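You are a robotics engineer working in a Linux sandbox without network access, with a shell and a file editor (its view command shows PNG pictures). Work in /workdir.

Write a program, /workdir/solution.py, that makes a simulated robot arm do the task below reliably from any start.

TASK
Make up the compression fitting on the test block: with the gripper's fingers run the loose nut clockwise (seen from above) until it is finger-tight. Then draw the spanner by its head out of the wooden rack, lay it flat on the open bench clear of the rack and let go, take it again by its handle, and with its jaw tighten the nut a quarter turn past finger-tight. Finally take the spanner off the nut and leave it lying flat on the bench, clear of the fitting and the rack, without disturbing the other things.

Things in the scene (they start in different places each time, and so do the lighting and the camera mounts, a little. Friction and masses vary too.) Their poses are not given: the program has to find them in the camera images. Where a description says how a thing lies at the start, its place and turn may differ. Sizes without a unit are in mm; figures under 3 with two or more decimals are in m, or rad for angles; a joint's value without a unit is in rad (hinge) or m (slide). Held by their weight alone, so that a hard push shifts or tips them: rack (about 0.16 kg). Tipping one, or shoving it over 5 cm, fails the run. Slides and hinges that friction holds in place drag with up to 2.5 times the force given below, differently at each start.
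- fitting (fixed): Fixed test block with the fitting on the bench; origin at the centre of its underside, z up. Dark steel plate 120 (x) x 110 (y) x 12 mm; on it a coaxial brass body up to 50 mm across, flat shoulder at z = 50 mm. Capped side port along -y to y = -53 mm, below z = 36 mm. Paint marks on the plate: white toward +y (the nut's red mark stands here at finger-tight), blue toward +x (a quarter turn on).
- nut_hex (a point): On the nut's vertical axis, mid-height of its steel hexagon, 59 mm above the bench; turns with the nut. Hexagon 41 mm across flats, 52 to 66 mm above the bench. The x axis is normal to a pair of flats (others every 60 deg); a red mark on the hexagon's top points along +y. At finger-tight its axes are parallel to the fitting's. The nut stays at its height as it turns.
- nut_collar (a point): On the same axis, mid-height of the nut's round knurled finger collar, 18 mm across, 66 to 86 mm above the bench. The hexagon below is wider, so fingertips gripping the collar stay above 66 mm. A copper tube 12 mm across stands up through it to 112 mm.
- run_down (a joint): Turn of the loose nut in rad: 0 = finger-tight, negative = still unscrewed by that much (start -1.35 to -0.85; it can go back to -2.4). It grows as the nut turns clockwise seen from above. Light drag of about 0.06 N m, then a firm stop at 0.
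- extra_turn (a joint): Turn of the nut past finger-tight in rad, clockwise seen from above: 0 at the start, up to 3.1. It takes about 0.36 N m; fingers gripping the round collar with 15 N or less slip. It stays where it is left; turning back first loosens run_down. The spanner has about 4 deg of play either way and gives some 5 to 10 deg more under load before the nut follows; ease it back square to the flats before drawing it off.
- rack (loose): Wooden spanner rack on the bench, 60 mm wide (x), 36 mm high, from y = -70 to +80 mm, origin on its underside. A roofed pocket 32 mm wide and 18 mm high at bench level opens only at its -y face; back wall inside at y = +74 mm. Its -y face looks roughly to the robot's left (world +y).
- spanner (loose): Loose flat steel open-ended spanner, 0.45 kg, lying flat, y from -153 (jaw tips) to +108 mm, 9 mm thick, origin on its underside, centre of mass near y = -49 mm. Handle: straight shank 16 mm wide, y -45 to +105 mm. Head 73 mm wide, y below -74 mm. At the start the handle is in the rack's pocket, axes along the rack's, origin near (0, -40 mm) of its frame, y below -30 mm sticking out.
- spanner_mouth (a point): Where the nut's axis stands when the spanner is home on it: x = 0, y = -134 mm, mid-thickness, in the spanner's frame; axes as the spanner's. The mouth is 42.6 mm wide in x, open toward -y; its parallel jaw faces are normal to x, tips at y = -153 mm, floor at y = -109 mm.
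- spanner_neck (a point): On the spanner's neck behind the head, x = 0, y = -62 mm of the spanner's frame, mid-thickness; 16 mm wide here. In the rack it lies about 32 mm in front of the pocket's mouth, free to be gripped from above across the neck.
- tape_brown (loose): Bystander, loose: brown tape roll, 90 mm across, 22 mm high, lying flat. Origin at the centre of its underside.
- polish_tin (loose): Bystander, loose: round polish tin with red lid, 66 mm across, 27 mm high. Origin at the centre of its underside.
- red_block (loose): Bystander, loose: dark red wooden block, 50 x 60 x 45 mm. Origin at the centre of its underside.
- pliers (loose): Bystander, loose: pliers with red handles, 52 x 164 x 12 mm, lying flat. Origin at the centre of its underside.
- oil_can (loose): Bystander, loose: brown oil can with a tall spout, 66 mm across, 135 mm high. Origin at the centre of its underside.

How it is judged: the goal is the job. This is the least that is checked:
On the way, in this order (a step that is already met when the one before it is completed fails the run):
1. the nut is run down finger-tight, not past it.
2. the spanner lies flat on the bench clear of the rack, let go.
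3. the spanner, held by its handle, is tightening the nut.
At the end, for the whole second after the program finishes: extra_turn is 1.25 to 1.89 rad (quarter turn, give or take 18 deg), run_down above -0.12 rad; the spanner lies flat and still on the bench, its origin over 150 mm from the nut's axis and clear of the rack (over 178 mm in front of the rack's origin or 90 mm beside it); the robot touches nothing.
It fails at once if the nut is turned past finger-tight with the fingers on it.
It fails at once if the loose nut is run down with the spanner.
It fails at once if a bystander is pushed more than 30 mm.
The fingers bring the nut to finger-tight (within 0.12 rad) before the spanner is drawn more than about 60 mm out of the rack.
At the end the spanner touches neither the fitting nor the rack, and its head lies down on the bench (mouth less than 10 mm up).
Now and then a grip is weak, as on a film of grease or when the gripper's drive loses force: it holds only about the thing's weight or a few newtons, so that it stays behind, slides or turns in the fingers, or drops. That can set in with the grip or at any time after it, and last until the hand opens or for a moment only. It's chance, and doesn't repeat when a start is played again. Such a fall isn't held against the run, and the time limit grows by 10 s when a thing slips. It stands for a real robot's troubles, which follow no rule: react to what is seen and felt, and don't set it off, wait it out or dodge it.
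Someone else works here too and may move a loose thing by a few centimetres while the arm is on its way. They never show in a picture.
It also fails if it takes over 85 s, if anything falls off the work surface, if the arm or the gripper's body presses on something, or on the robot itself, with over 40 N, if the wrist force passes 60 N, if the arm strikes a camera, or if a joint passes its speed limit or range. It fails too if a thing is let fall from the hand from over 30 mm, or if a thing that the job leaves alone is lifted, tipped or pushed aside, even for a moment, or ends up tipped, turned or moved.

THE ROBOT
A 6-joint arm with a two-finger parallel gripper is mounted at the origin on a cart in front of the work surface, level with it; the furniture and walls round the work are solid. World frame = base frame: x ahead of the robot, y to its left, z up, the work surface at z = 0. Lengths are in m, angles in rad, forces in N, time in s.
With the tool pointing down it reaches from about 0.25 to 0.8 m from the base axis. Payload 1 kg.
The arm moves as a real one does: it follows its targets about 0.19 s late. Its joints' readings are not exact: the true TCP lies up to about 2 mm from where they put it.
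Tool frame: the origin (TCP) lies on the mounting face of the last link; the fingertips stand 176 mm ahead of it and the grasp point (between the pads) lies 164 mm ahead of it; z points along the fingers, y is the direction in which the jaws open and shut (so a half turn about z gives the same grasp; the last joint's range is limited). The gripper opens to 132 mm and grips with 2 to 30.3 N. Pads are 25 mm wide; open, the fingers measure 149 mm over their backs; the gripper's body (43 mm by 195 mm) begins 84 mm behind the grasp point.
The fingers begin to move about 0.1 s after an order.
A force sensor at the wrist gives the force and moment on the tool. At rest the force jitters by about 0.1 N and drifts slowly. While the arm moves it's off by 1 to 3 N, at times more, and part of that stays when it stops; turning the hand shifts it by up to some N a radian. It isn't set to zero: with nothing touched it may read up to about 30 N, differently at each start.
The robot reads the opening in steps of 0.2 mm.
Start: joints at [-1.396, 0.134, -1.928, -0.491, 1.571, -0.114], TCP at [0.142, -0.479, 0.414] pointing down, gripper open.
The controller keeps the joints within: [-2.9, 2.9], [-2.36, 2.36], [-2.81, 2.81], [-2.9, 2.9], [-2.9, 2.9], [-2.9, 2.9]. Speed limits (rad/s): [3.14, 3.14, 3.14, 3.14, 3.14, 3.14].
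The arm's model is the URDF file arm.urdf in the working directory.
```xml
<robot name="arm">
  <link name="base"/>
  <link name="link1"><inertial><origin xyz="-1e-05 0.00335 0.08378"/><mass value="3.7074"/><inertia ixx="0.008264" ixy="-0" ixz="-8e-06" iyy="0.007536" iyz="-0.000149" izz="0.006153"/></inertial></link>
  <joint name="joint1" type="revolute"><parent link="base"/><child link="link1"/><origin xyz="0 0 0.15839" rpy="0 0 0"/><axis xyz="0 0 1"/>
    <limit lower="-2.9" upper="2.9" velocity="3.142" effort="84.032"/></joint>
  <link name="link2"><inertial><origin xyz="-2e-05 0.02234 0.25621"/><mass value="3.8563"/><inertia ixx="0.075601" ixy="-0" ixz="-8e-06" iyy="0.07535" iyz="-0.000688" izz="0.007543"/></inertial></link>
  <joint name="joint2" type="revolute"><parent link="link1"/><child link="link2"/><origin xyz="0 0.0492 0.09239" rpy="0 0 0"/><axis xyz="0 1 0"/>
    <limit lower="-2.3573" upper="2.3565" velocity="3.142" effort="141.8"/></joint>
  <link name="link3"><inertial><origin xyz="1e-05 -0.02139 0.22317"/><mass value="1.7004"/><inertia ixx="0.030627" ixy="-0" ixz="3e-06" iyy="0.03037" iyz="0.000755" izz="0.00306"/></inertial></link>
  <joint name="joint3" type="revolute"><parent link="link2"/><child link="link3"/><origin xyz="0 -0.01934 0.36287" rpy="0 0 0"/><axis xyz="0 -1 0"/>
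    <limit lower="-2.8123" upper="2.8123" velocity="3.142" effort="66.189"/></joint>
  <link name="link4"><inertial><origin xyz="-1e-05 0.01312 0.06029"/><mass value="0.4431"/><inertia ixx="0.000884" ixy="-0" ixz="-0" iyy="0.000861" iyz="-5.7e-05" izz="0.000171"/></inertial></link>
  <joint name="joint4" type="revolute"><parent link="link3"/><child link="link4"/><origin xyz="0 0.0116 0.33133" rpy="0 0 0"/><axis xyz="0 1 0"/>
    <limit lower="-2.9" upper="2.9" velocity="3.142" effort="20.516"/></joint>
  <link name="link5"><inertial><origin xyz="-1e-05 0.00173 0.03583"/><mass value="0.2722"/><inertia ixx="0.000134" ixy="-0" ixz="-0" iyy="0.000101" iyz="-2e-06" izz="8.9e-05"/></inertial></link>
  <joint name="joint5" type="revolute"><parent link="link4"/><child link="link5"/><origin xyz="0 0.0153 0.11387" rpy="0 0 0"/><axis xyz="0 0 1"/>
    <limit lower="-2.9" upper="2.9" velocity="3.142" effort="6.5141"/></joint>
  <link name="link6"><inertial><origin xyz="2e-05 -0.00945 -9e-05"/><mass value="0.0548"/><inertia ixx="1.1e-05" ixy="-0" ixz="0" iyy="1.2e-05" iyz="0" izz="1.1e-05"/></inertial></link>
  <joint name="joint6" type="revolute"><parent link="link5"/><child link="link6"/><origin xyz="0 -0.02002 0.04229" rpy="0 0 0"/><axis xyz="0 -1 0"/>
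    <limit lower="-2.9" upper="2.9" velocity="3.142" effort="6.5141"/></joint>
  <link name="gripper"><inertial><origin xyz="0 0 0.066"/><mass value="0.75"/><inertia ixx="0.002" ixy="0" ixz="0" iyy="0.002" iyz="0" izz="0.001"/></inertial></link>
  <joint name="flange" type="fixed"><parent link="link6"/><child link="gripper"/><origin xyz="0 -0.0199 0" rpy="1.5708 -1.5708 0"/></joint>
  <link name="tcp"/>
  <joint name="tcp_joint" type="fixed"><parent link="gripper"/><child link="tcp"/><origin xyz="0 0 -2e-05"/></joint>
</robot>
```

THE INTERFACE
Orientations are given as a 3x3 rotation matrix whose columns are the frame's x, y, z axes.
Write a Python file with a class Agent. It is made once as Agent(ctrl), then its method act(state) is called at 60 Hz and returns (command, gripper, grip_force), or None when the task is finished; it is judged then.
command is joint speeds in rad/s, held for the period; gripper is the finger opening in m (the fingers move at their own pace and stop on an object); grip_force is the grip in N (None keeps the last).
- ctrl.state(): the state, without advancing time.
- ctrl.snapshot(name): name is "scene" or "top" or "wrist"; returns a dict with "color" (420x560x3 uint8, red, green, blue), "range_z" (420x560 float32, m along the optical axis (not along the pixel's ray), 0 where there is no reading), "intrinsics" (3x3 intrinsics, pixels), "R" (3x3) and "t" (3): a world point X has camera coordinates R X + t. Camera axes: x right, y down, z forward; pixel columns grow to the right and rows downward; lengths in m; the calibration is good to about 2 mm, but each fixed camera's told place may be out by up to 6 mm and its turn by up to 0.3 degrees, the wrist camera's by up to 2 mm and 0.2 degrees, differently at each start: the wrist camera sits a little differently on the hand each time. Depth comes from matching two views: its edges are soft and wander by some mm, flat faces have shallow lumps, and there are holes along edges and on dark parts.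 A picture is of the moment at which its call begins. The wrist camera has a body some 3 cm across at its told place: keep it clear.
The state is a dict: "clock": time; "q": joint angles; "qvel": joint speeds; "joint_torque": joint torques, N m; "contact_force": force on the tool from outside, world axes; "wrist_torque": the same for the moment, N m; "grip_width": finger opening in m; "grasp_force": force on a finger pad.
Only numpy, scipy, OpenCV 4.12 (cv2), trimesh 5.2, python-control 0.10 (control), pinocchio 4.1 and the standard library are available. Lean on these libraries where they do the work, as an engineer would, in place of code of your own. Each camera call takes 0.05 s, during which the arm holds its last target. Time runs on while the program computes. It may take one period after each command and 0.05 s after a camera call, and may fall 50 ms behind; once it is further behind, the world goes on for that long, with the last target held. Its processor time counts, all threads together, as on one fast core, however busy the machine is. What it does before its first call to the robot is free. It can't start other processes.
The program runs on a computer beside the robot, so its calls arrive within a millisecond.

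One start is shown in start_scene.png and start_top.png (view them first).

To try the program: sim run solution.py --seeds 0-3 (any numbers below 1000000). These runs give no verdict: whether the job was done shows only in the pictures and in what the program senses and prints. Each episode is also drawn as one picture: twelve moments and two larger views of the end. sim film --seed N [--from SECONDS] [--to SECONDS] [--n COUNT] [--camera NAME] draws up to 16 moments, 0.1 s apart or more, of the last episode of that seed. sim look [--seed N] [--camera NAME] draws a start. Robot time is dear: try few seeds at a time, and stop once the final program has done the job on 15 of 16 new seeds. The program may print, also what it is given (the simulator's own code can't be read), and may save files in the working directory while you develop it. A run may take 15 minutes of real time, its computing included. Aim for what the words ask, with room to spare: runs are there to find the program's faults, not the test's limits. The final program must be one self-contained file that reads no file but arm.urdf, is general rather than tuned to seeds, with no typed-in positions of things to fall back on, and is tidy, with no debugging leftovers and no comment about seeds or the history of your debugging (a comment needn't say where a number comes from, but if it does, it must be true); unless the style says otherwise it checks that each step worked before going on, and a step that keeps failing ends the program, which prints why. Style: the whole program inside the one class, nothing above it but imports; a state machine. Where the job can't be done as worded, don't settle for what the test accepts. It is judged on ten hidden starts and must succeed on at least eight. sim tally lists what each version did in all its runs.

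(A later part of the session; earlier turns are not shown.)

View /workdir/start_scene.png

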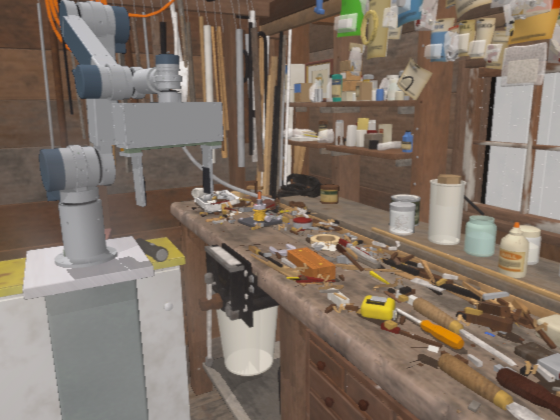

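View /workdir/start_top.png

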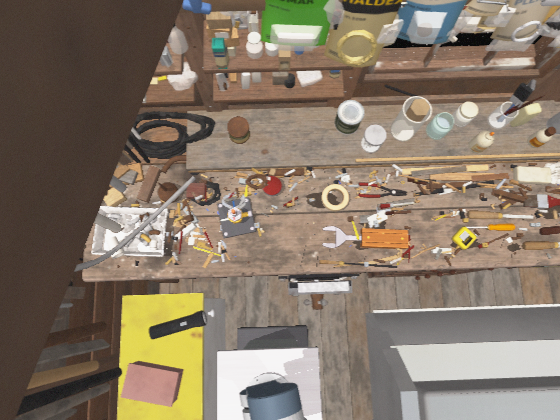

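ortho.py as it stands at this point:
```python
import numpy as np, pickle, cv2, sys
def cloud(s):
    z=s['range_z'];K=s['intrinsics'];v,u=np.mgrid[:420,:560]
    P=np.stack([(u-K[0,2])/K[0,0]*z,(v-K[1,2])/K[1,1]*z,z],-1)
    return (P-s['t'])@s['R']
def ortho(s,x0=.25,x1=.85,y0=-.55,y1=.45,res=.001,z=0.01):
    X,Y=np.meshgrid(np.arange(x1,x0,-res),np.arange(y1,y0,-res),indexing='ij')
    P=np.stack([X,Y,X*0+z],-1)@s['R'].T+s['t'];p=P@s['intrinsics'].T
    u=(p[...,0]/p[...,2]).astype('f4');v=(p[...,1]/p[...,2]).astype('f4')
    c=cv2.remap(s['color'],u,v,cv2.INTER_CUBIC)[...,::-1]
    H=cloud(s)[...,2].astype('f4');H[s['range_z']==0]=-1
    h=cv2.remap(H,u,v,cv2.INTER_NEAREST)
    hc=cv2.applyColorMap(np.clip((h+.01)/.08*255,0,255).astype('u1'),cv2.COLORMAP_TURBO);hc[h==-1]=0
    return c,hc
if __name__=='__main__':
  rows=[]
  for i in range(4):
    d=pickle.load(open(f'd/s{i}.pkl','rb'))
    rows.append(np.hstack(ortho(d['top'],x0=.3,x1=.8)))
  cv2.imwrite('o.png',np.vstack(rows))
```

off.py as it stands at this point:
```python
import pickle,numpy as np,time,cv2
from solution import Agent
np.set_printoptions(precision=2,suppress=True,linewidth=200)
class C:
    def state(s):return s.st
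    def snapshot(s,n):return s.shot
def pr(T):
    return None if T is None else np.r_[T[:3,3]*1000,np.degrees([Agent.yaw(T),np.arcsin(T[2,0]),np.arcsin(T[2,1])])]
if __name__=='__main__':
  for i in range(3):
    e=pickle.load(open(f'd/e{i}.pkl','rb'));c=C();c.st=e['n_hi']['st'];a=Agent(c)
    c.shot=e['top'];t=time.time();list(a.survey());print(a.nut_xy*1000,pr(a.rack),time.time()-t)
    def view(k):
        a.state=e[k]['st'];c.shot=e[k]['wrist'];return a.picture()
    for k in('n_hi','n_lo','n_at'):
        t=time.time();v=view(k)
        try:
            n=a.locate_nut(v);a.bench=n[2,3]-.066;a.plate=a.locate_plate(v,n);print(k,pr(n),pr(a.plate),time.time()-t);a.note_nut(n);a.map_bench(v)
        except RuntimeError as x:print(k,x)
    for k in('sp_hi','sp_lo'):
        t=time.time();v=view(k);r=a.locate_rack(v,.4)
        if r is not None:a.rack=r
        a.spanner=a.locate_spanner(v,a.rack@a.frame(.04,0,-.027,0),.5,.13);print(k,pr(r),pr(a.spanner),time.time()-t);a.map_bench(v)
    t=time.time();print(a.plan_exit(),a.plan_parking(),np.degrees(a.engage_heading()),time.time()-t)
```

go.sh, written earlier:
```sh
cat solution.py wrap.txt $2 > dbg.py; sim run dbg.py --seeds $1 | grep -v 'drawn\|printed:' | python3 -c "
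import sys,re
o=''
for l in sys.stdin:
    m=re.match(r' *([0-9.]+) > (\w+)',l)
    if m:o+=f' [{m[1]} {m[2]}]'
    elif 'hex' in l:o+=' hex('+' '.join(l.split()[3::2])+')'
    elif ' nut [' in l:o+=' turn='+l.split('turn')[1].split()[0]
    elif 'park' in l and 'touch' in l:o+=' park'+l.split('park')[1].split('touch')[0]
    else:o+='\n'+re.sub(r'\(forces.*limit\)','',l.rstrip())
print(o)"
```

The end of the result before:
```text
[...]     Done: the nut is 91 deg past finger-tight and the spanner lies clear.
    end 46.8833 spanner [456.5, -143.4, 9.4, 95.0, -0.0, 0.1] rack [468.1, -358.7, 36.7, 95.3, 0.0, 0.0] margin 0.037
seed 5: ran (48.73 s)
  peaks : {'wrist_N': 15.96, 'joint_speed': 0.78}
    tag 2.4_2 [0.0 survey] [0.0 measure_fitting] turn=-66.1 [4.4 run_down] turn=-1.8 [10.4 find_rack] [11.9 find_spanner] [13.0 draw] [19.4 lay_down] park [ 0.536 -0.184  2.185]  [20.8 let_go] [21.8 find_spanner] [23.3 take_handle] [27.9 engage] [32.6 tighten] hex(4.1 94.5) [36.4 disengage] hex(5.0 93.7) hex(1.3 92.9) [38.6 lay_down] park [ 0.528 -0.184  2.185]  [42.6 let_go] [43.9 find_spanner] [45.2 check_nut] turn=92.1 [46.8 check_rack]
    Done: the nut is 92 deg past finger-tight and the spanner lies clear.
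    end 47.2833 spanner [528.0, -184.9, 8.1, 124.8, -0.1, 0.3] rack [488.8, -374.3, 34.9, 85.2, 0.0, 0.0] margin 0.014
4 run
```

```bash
cd /workdir; sed -i "1s/.*/SC={'17.3_5':('disengage',0.3,2.0,1),'2.9_7':('lay_down',1.1,2.0,1),'7.7_5':('tighten',0.3,3.5,1),'2.4_2':('engage',4.2,2.0,1)}/" inj.txt
sed -i "s/^    h\['prev'\]=s.name/    if s.tag=='2.9_7' and s.name=='tighten' and h['prev']!='tighten':s.rack_spot=s.rack_spot+[0,.03]\n    h['prev']=s.name/" inj.txt; bash go.sh 0,14,9,5 inj.txt; cat > ba.py <<'E'
import pickle,sys,numpy as np,cv2
from ortho import ortho
cv2.imwrite('o3.png',np.vstack([np.hstack([ortho(p['shot'],.34,.76,-.62,.38,.0011)[0] for p in(P[0],P[-1])]) for P in[pickle.load(open(f'L/{t}.pkl','rb'))['pics'] for t in sys.argv[1:]]]))
E
python3 ba.py 17.3_5 2.9_7 7.7_5 2.4_2
```

View /workdir/o3.png

```text

seed 0: ran (50.17 s, 0.15 s of it while the program computed)
  peaks : {'wrist_N': 15.29, 'joint_speed': 0.78}
    tag 17.3_5 [0.0 survey] [0.0 measure_fitting] turn=-53.1 [4.2 run_down] turn=0.0 [9.9 find_rack] [11.4 find_spanner] [12.5 draw] [19.2 lay_down] park [ 0.592 -0.264  1.976]  [21.7 let_go] [22.7 find_spanner] [24.0 take_handle] [28.8 engage] [33.3 tighten] hex(7.3 91.1) [37.1 disengage] hex(6.3 92.1)
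    37.4 WEAK disengage 2.0
    38.0 s, disengage: the spanner has dropped [38.0 let_go] [38.3 find_spanner]
    39.2   sp None
    40.4   sp None
    40.4 s, find_spanner: the spanner is not in sight [40.4 find_spanner]
    41.8   sp None
    43.1   sp None
    43.1 s, find_spanner: the spanner is not in sight [43.1 find_spanner]
    44.6   sp None
    45.9   sp None
    45.9 s, find_spanner: the spanner is not in sight [45.9 find_spanner]
    47.4   sp None
    48.7   sp None
    48.7 s, find_spanner: the spanner is not in sight
    Stopping: find_spanner keeps failing.
    end 48.7167 spanner [442.5, 84.9, 66.8, -44.8, -1.2, 0.4] rack [479.7, -376.1, 36.2, 93.2, 0.0, 0.0] margin -0.016
seed 14: ran (60.82 s)
  peaks : {'wrist_N': 16.04, 'joint_speed': 0.78}
    tag 2.9_7 [0.0 survey] [0.0 measure_fitting] turn=-59.8 [4.3 run_down] turn=0.1 [10.1 find_rack] [11.4 find_spanner] [12.5 draw] [18.9 lay_down] park [ 0.584 -0.248  1.795] 
    20.0 WEAK lay_down 2.0
    20.5 s, lay_down: the spanner has dropped [20.5 let_go] [20.8 find_spanner] [21.7 pick_up_stray] [26.3 disengage] [26.3 lay_down] park [ 0.584 -0.248  1.795]  [28.4 let_go] [29.8 find_spanner] [31.0 take_handle] [35.7 engage] [40.2 tighten] hex(6.1 92.7) [44.0 disengage] hex(6.4 92.4) hex(1.0 91.8) [46.2 lay_down] park [ 0.584 -0.248  1.795]  [50.5 let_go] [51.8 find_spanner] [53.0 check_nut] turn=92.0 [54.5 check_rack] [55.0 find_rack] [56.5 find_spanner] [57.8 check_rack]
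    Done: the nut is 92 deg past finger-tight and the spanner lies clear.
    end 59.3667 spanner [583.7, -249.3, 8.9, 102.5, -0.1, 0.5] rack [483.4, -340.2, 35.8, 93.1, 0.0, 0.0] margin 0.015
seed 9: ran (84.03 s)
  peaks : {'wrist_N': 23.45, 'joint_speed': 0.78}
    tag 7.7_5 [0.0 survey] [0.0 measure_fitting] turn=-77.8 [4.4 run_down] turn=0.3 [10.7 find_rack] [12.2 find_spanner] [13.3 draw] [19.8 lay_down] park [ 0.464 -0.152  1.663]  [20.6 let_go] [21.6 find_spanner] [23.0 take_handle] [27.8 engage]
    30.6 s, engage: the spanner has slipped: 0 mm along, 8 deg off level [30.6 disengage] [30.6 lay_down] park [ 0.456 -0.144  1.663] 
    32.0 s, lay_down: the spanner has dropped [32.0 let_go] [32.4 find_spanner] [33.2 pick_up_stray] [37.5 disengage] [37.5 lay_down] park [ 0.584 -0.256  1.925] 
    38.4 s, lay_down: the spanner has dropped [38.4 let_go] [38.8 find_spanner] [40.0 pick_up_stray] [44.3 disengage] [44.3 lay_down] park [ 0.584 -0.256  1.925]  [47.1 let_go] [48.4 find_spanner] [49.7 take_handle] [54.5 engage] [59.3 tighten]
    59.6 WEAK tighten 3.5 hex(2.1 95.1) [63.0 disengage] hex(4.4 92.8) hex(11.3 83.2) hex(1.1 81.9) [67.1 lay_down] park [ 0.576 -0.248  1.905] 
    69.8 s, lay_down: the spanner has dropped [69.8 let_go] [70.1 find_spanner] [70.9 pick_up_stray] [75.5 disengage] [75.5 lay_down] park [ 0.464 -0.144  1.731]  [77.8 let_go] [79.1 find_spanner] [80.5 check_nut] turn=86.6 [82.1 check_rack]
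    Done: the nut is 87 deg past finger-tight and the spanner lies clear.
    end 82.5833 spanner [465.6, -143.5, 9.4, 98.9, 0.0, -0.3] rack [466.7, -359.6, 36.7, 94.2, 0.0, 0.0] margin 0.034
seed 5: ran (72.78 s)
  peaks : {'wrist_N': 15.96, 'joint_speed': 0.78}
    tag 2.4_2 [0.0 survey] [0.0 measure_fitting] turn=-66.1 [4.4 run_down] turn=-1.8 [10.4 find_rack] [11.9 find_spanner] [13.0 draw] [19.4 lay_down] park [ 0.536 -0.184  2.185]  [20.8 let_go] [21.8 find_spanner] [23.3 take_handle] [27.9 engage]
    32.1 WEAK engage 2.0
    32.6 s, engage: the spanner has dropped [32.6 disengage]
    32.6 s, disengage: the hand is empty [32.6 let_go] [33.0 find_spanner] [33.9 pick_up_stray] [38.0 disengage] hex(None -1.8) [39.0 lay_down] park [ 0.6   -0.272  1.836]  [41.8 let_go] [43.1 find_spanner] [44.4 check_nut] turn=-1.1 [46.1 find_spanner] [47.7 take_handle] [52.2 engage] [56.7 tighten] hex(4.5 94.1) [60.5 disengage] hex(5.7 92.9) hex(-0.8 93.9) [62.7 lay_down] park [ 0.528 -0.176  2.185]  [66.7 let_go] [67.9 find_spanner] [69.2 check_nut] turn=92.1 [70.9 check_rack]
    Done: the nut is 92 deg past finger-tight and the spanner lies clear.
    end 71.3333 spanner [527.9, -177.0, 8.0, 124.8, -0.1, -0.3] rack [488.8, -374.3, 34.9, 85.2, 0.0, 0.0] margin 0.022
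4 run
```

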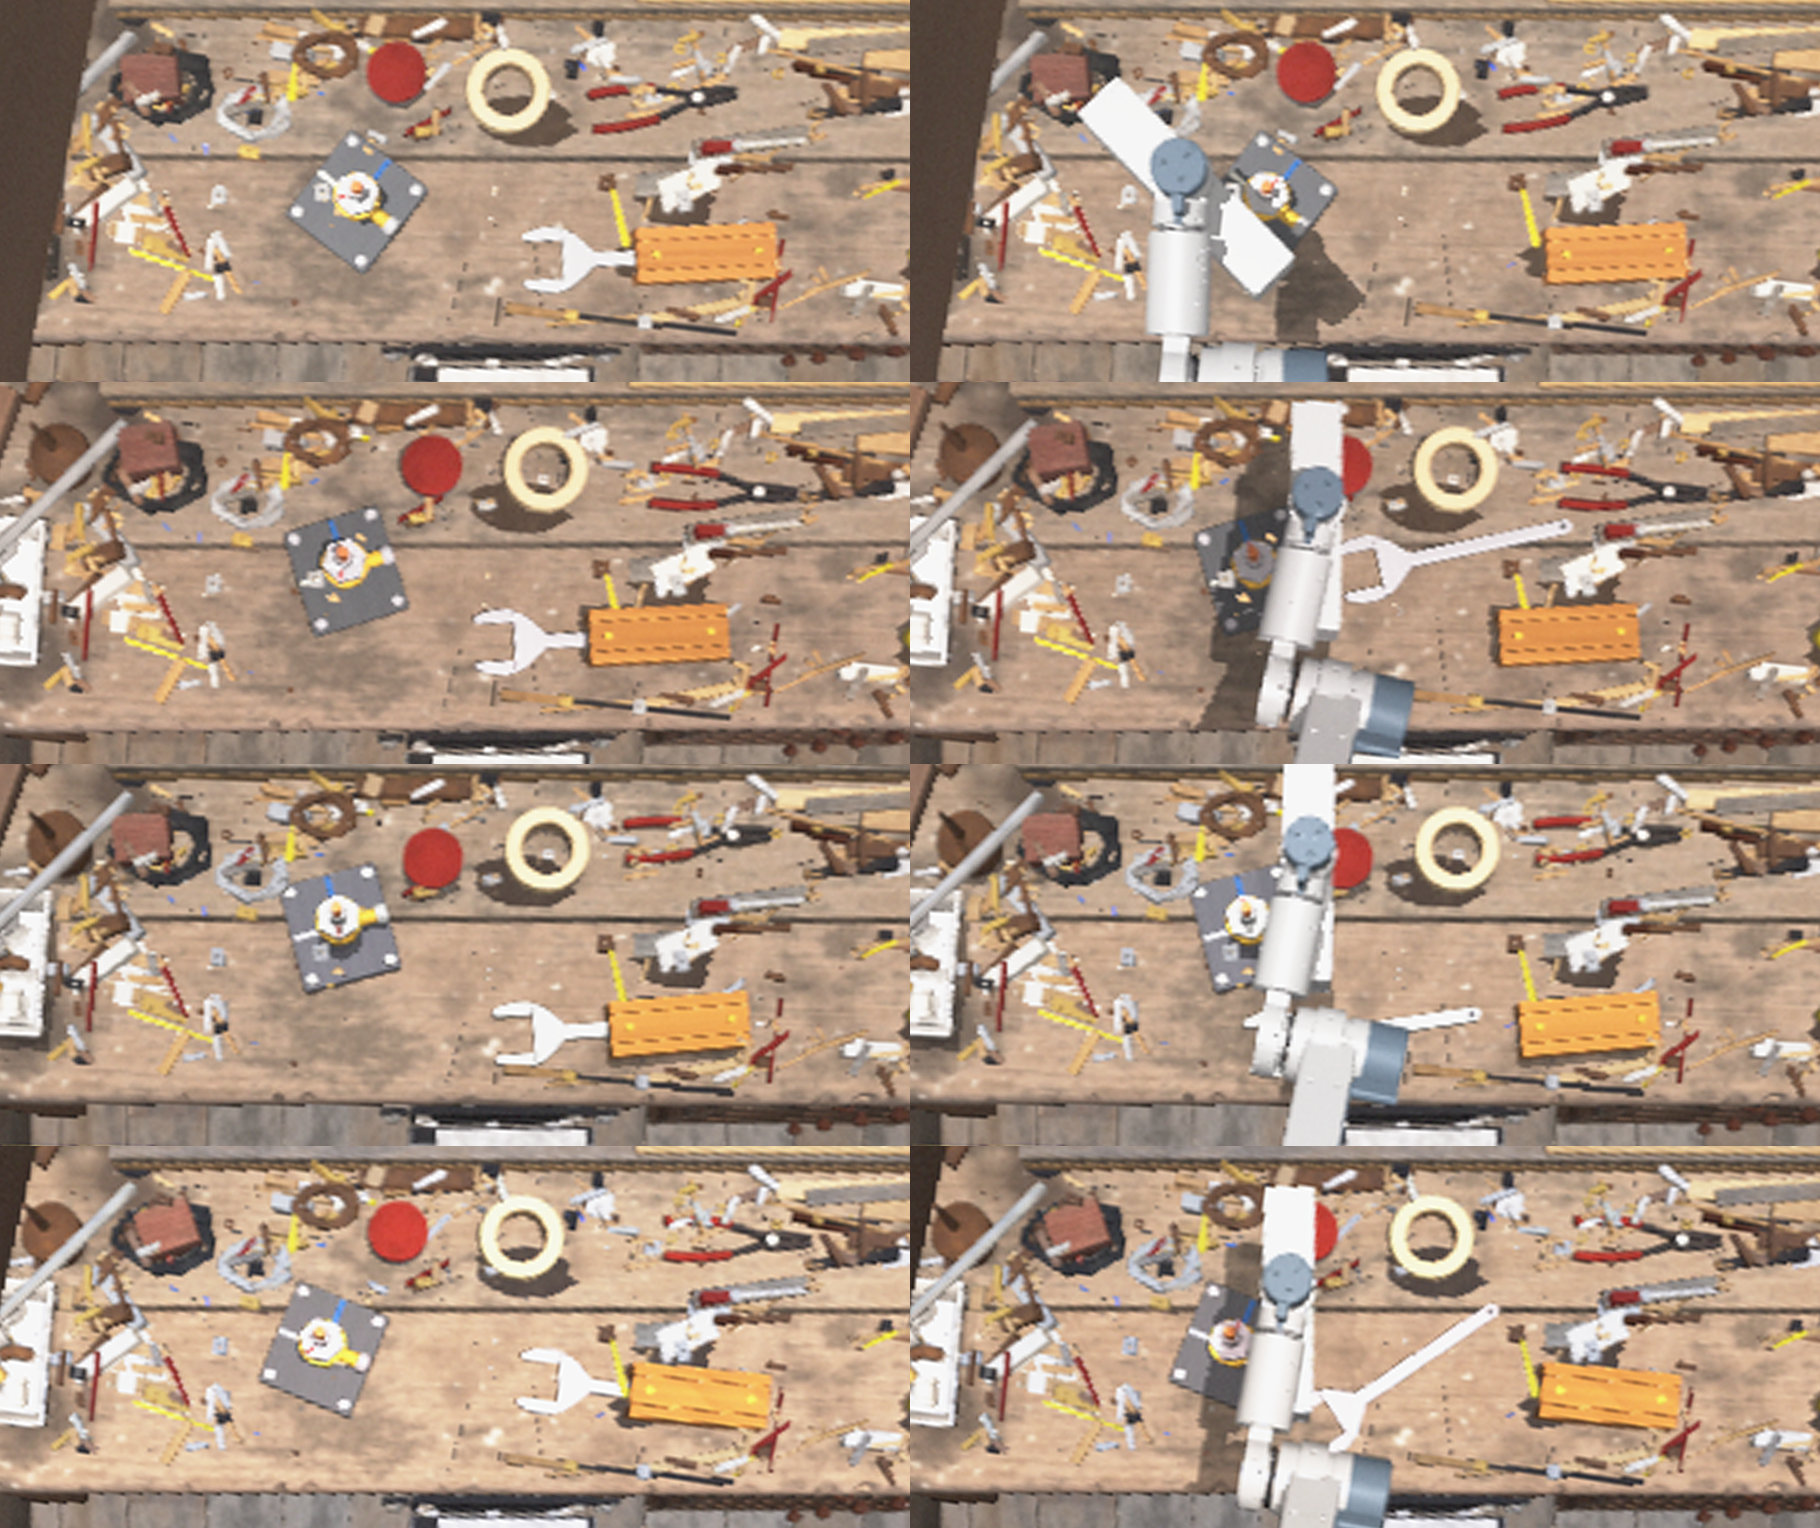

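```bash
cd /workdir; python3 pl.py 17.3_5 33 44; cp o2.png oa.png; python3 pl.py 7.7_5 27 42; cp o.png ob.png; python3 pl.py 7.7_5 58 80; sim film --seed 9 --from 30 --to 40 --n 16 --camera wrist
```

View /workdir/oa.png

View /workdir/ob.png

View /workdir/o2.png

```text
picture: /workdir/pics/part_0_9.png
```

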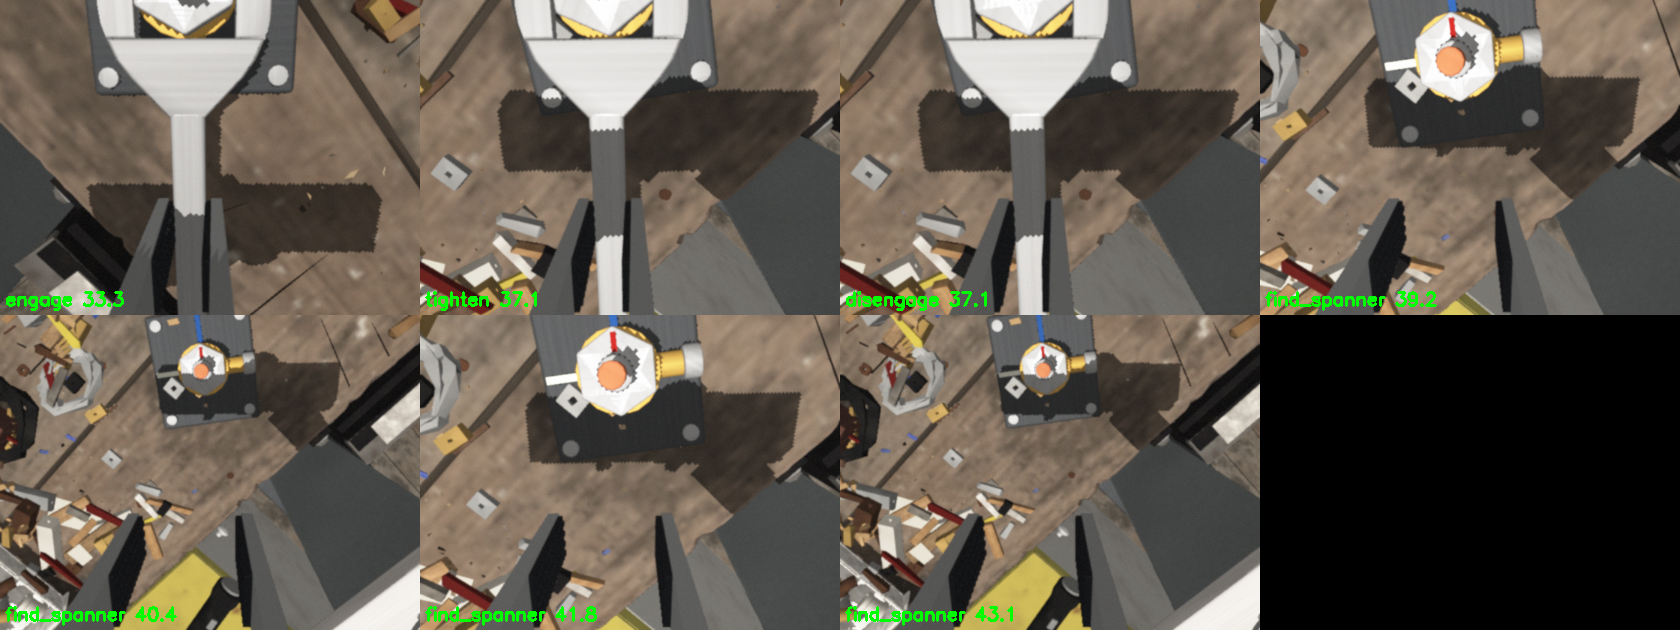

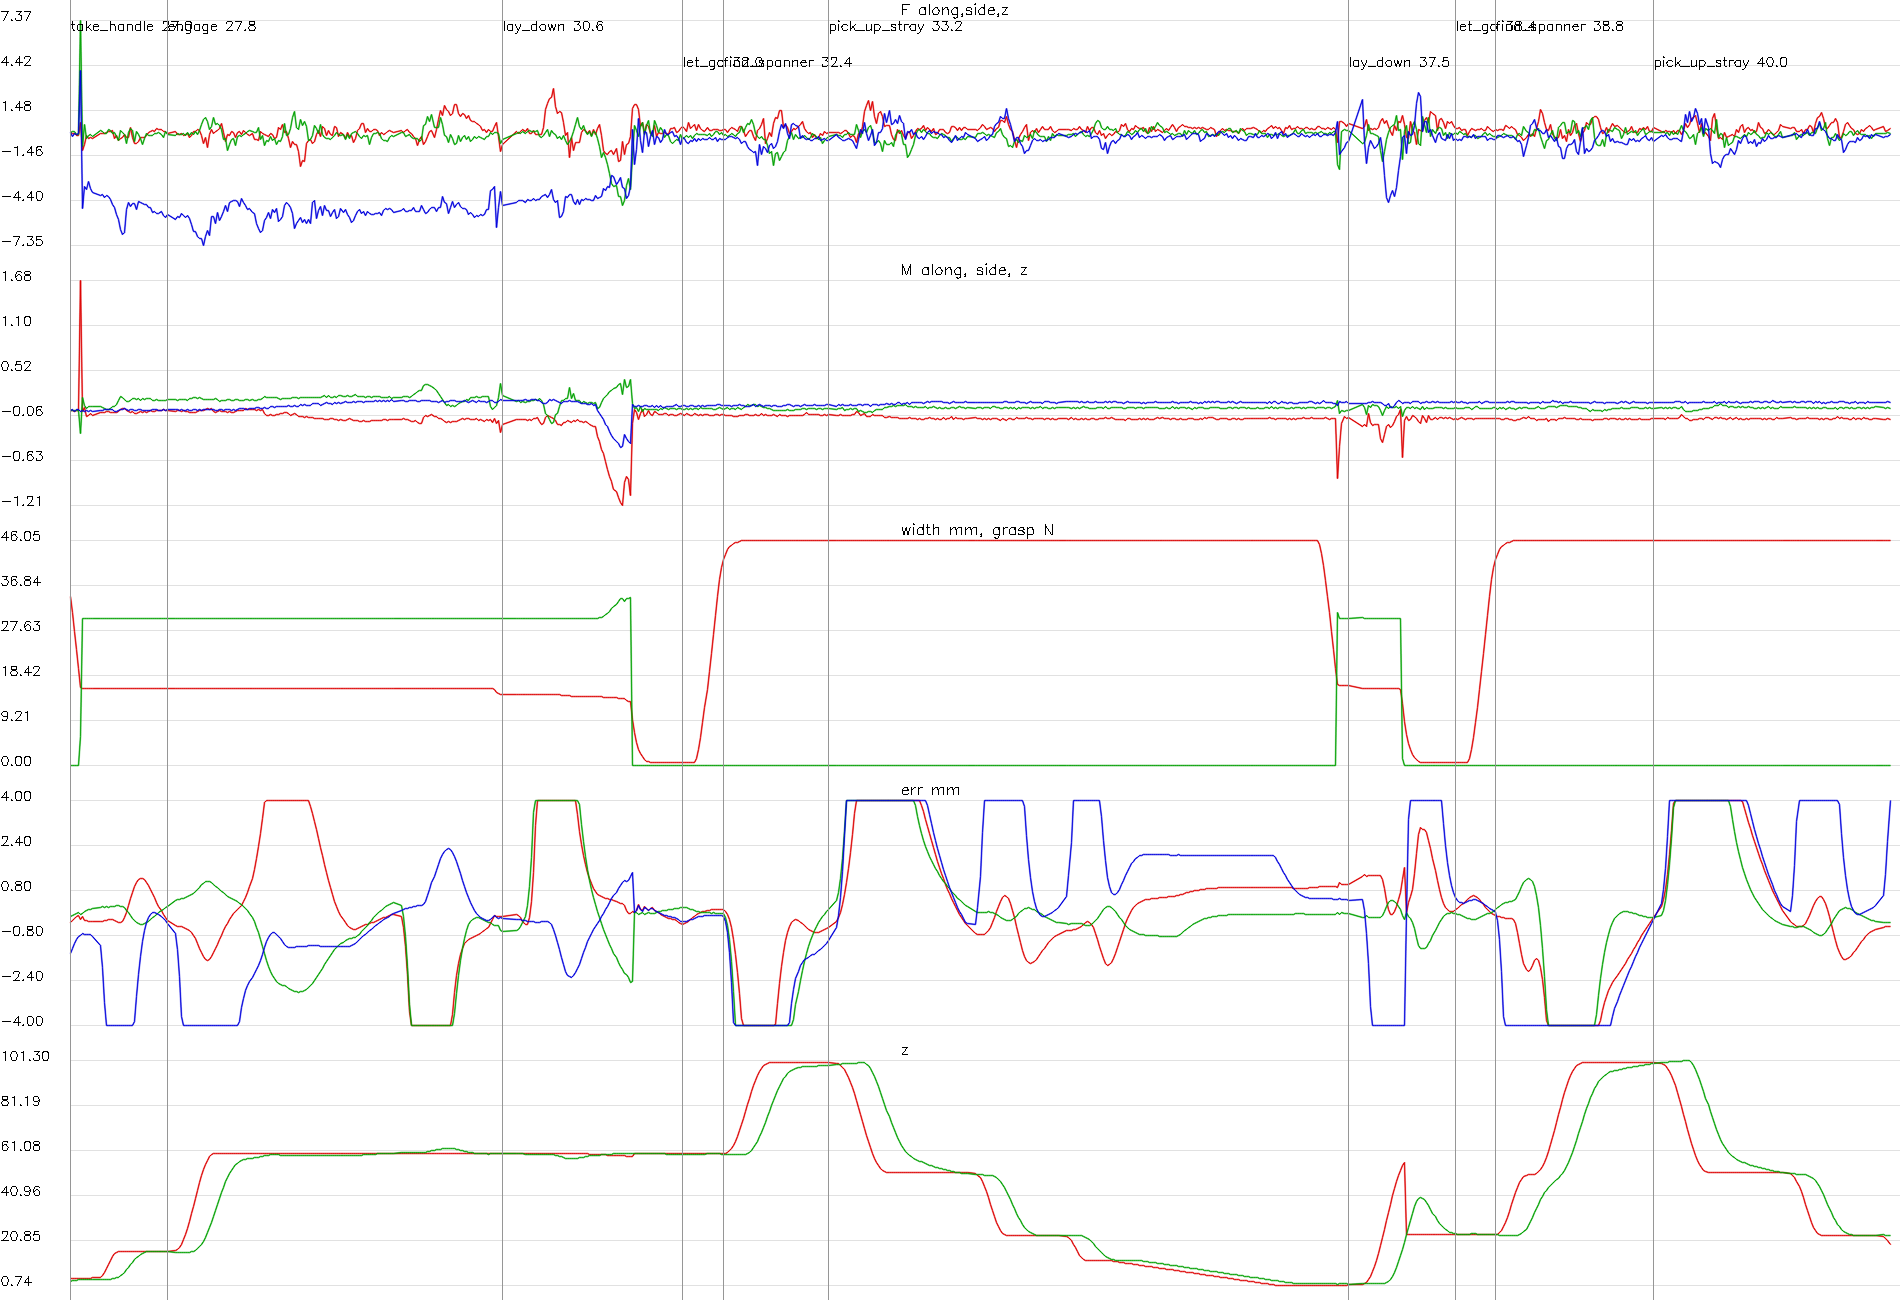

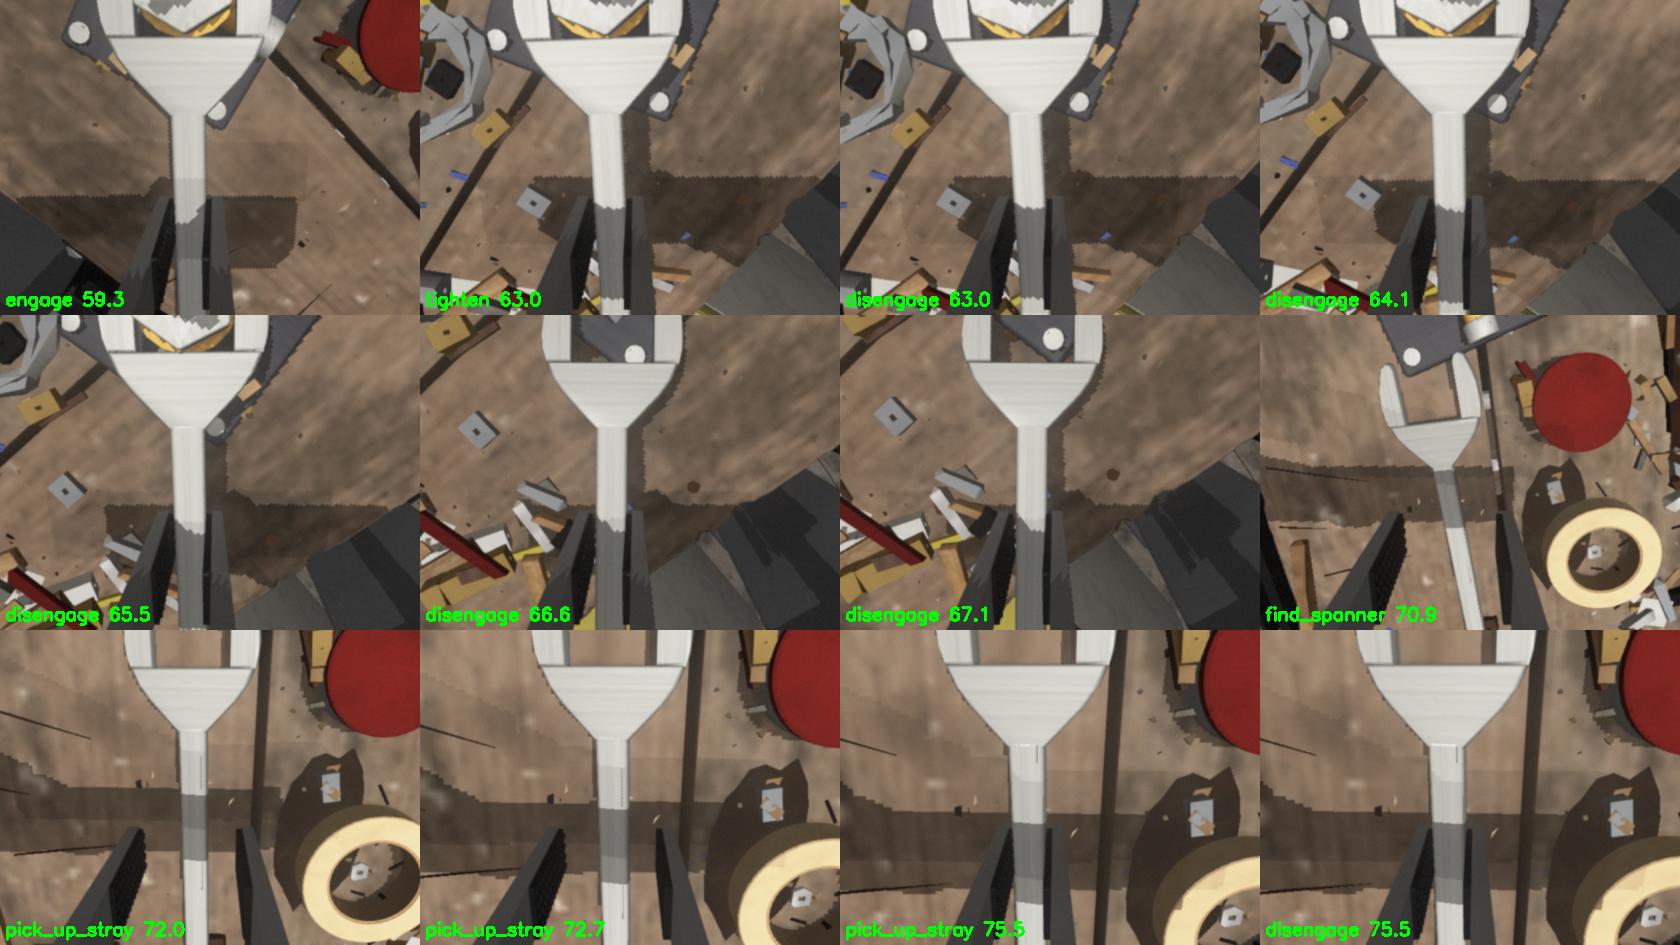

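```bash
cd /workdir; cat > hx.py <<'E'
import pickle,glob,numpy as np,cv2
from off import *
E=[]
for f in sorted(glob.glob('L/*.pkl')):
    d=pickle.load(open(f,'rb'));P=d['pics'];c=C();c.st=P[0]['st'];a=Agent(c)
    last=[p for p in P if p['name']=='check_nut' and p['shot']['intrinsics'][0,0]>420]
    if not last:continue
    p=last[-1];a.__dict__.update(p['mem']);a.state=p['st'];c.shot=p['shot'];truth=a.yaw(a.locate_nut(a.picture()))
    T=[p['t'] for p in P if p['name']=='tighten']
    if not T:continue
    for p in P:
        if p['name'] in('tighten','disengage') and p['t']>=T[-1]:
            a.__dict__.update(p['mem']);a.state=p['st'];c.shot=p['shot'];v=a.picture();a.turn_at_zero=0
            a.spanner=a.locate_spanner(v,v.hand@a.in_hand,.35,.05)
            if a.gap_to_home()>.007:continue
            h=a.yaw(a.spanner);e=lambda y:np.degrees((y-truth+np.pi/6)%(np.pi/3)-np.pi/6)
            r=[]
            for to in(True,False):
              for sk in(0,.1,.2):
                n,s=a.fit_outline(v,a.frame(*a.nut[:3,3],h+sk),a.hexagon_edge,.005,.002,to);r+=[e(a.yaw(n))]
            print(f[2:-4].ljust(8),'%.1f'%p['t'],'true skew %.1f'%-e(h),np.array(r),'sup %.2f'%s,((n[:2,3]-a.nut[:2,3])@n[:2,:2])*1000);E.append(r)
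E=np.array(E);print(E.mean(0),E.std(0),abs(E).max(0))
E
python3 hx.py
```

View /workdir/pics/part_0_9.png

```text
0.4_5    35.6 true skew 7.5 [0.69 0.79 0.83 1.22 1.32 1.22] sup 0.28 [-0.11  0.58]
0.4_5    35.6 true skew 7.1 [-0.11 -0.05 -0.05 -0.43 -0.32 -0.25] sup 0.29 [-0.2   0.59]
0.4_5    36.8 true skew 0.8 [0.26 0.26 0.25 0.46 0.49 0.58] sup 0.33 [-0.12  0.21]
1.1_3    55.6 true skew 7.2 [-0.49 -0.37 -0.31  0.01 -0.02 -0.07] sup 0.31 [-0.01  0.95]
1.1_3    55.6 true skew 7.2 [-0.12  0.27  0.33 -0.39 -0.32 -0.21] sup 0.30 [-0.11  0.81]
1.1_3    56.9 true skew 0.4 [ 0.06  0.23  0.72 -0.22 -0.31 -0.28] sup 0.33 [-0.01  0.62]
1.5_5    37.0 true skew 6.5 [-0.78 -0.82 -0.78 -0.52 -0.56 -0.55] sup 0.31 [-0.25  0.69]
1.5_5    37.0 true skew 6.5 [-1.7  -1.55 -1.52 -0.27 -0.24 -0.31] sup 0.31 [-0.19  0.87]
1.5_5    38.1 true skew 2.9 [-0.18 -0.2  -0.05  0.19  0.13  0.1 ] sup 0.33 [-0.15  0.79]
1.5_5    39.0 true skew -0.0 [0.59 0.6  0.93 0.34 0.32 0.29] sup 0.33 [-0.19  0.77]
10.4_3   42.5 true skew 7.0 [-1.05 -0.89 -0.22 -0.27 -0.25 -0.24] sup 0.32 [-0.46  0.23]
10.4_3   42.5 true skew 6.9 [0.29 0.39 0.38 0.53 0.55 0.46] sup 0.32 [-0.34  0.37]
10.4_3   43.8 true skew 0.2 [-0.02  0.19  0.94 -0.07 -0.11 -0.05] sup 0.33 [-0.43  0.04]
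14.8_0   35.8 true skew 7.0 [-0.9  -0.89 -0.94 -0.84 -0.81 -0.91] sup 0.33 [-0.23  0.65]
14.8_0   35.8 true skew 7.0 [-0.87 -0.85 -0.92 -0.67 -0.71 -0.67] sup 0.33 [-0.3   0.63]
14.8_0   36.9 true skew 1.4 [-1.44 -1.48 -1.05 -1.39 -1.32 -1.34] sup 0.33 [-0.24  0.53]
2.4_2    60.5 true skew 6.5 [-2.01 -2.1  -2.09 -1.07 -1.05 -1.01] sup 0.29 [-0.08  0.5 ]
2.4_2    60.5 true skew 6.5 [-0.76 -0.76 -0.73 -0.54 -0.5  -0.38] sup 0.29 [-0.07  0.33]
2.4_2    61.6 true skew 1.0 [-1.77 -1.78 -1.72 -1.66 -1.66 -1.66] sup 0.32 [-0.05  0.15]
2.9_7    44.0 true skew 6.9 [-0.75 -0.73 -0.75 -0.55 -0.61 -0.62] sup 0.32 [-0.38  0.09]
2.9_7    44.0 true skew 6.8 [-0.39 -0.37 -0.28 -0.34 -0.4  -0.34] sup 0.32 [-0.44  0.2 ]
2.9_7    45.2 true skew 0.8 [ 0.2   0.34  0.87 -0.16 -0.17 -0.17] sup 0.33 [-0.46  0.12]
3.4_4    45.8 true skew 5.0 [1.34 1.37 1.36 1.16 1.21 1.23] sup 0.30 [-0.23  0.37]
3.4_4    45.8 true skew 5.0 [0.87 0.92 0.91 1.39 1.35 1.44] sup 0.30 [-0.27  0.55]
3.4_4    46.9 true skew -0.7 [1.42 1.44 1.66 1.65 1.71 1.71] sup 0.33 [-0.27  0.34]
3.7_12   35.2 true skew 7.1 [-1.52 -1.54 -1.58 -0.95 -0.86 -0.96] sup 0.32 [-0.09  0.62]
3.7_12   35.2 true skew 7.2 [-1.4  -1.38 -1.4  -0.83 -0.82 -0.87] sup 0.32 [-0.14  0.66]
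3.7_12   36.4 true skew 2.0 [-0.29 -0.29 -0.23 -0.33 -0.34 -0.25] sup 0.33 [-0.07  0.64]
3.7_12   37.2 true skew 0.0 [0.41 0.64 0.86 0.36 0.31 0.47] sup 0.33 [-0.11  0.67]
4.5_13   36.7 true skew 6.6 [1.46 1.42 1.42 0.58 0.55 0.69] sup 0.28 [-0.49  0.67]
4.5_13   36.7 true skew 6.6 [1.4  1.63 1.49 0.38 0.12 0.29] sup 0.29 [-0.52  0.51]
4.5_13   38.0 true skew -1.1 [0.84 2.93 4.4  0.6  0.64 0.72] sup 0.31 [-0.65  0.58]
4.8_2    42.7 true skew 6.9 [-0.17 -0.11 -0.12 -0.1  -0.16 -0.08] sup 0.31 [-0.02  0.31]
4.8_2    42.7 true skew 6.9 [-0.76 -0.68 -0.65 -0.55 -0.58 -0.52] sup 0.31 [-0.03  0.31]
4.8_2    43.9 true skew 1.1 [-1.12 -1.08 -1.05 -0.83 -0.9  -0.88] sup 0.33 [-0.05  0.21]
6.1_8    42.6 true skew 8.1 [-0.84 -0.8  -0.77 -0.73 -0.72 -0.75] sup 0.32 [-0.22  0.51]
6.1_8    42.6 true skew 8.1 [-1.28 -1.25 -1.28 -0.11 -0.08 -0.12] sup 0.32 [-0.19  0.63]
6.1_8    43.8 true skew 1.9 [-0.63 -0.6  -0.3  -0.96 -0.88 -0.91] sup 0.33 [-0.17  0.65]
6.4_6    54.6 true skew 8.8 [-0.78 -0.88 -0.82 -0.44 -0.47 -0.44] sup 0.33 [-0.32  0.33]
6.4_6    54.6 true skew 8.9 [-0.66 -0.45 -0.23 -0.48 -0.34 -0.36] sup 0.33 [-0.35  0.4 ]
6.4_6    55.9 true skew 1.8 [-0.58 -0.25  0.36 -0.7  -0.59 -0.62] sup 0.33 [-0.48  0.29]
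7.7_5    63.0 true skew 10.6 [-8.49 -6.07 -5.9  -4.23 -4.12 -4.14] sup 0.34 [-0.99  1.16]
7.7_5    63.0 true skew 10.6 [-6.24 -5.26 -4.04 -3.77 -3.69 -3.64] sup 0.34 [-0.97  1.13]
7.7_5    64.1 true skew 7.9 [-3.18 -2.79  3.35 -3.86 -3.88 -3.87] sup 0.32 [-0.94  1.15]
7.7_5    65.5 true skew -3.6 [ 1.11  4.71 12.22 -2.23 -2.28  2.84] sup 0.27 [-1.12  0.76]
8.7_0    36.3 true skew 6.4 [-0.32 -0.39 -0.4  -0.2  -0.16 -0.25] sup 0.32 [-0.03  0.72]
8.7_0    36.3 true skew 6.4 [0.07 0.14 0.07 0.14 0.09 0.02] sup 0.31 [-0.02  0.7 ]
8.7_0    37.5 true skew 0.7 [0.53 0.5  0.62 0.75 0.68 0.67] sup 0.33 [-0.07  0.71]
[-0.63 -0.37  0.08 -0.44 -0.43 -0.31] [1.72 1.67 2.37 1.17 1.16 1.23] [ 8.49  6.07 12.22  4.23  4.12  4.14]
```

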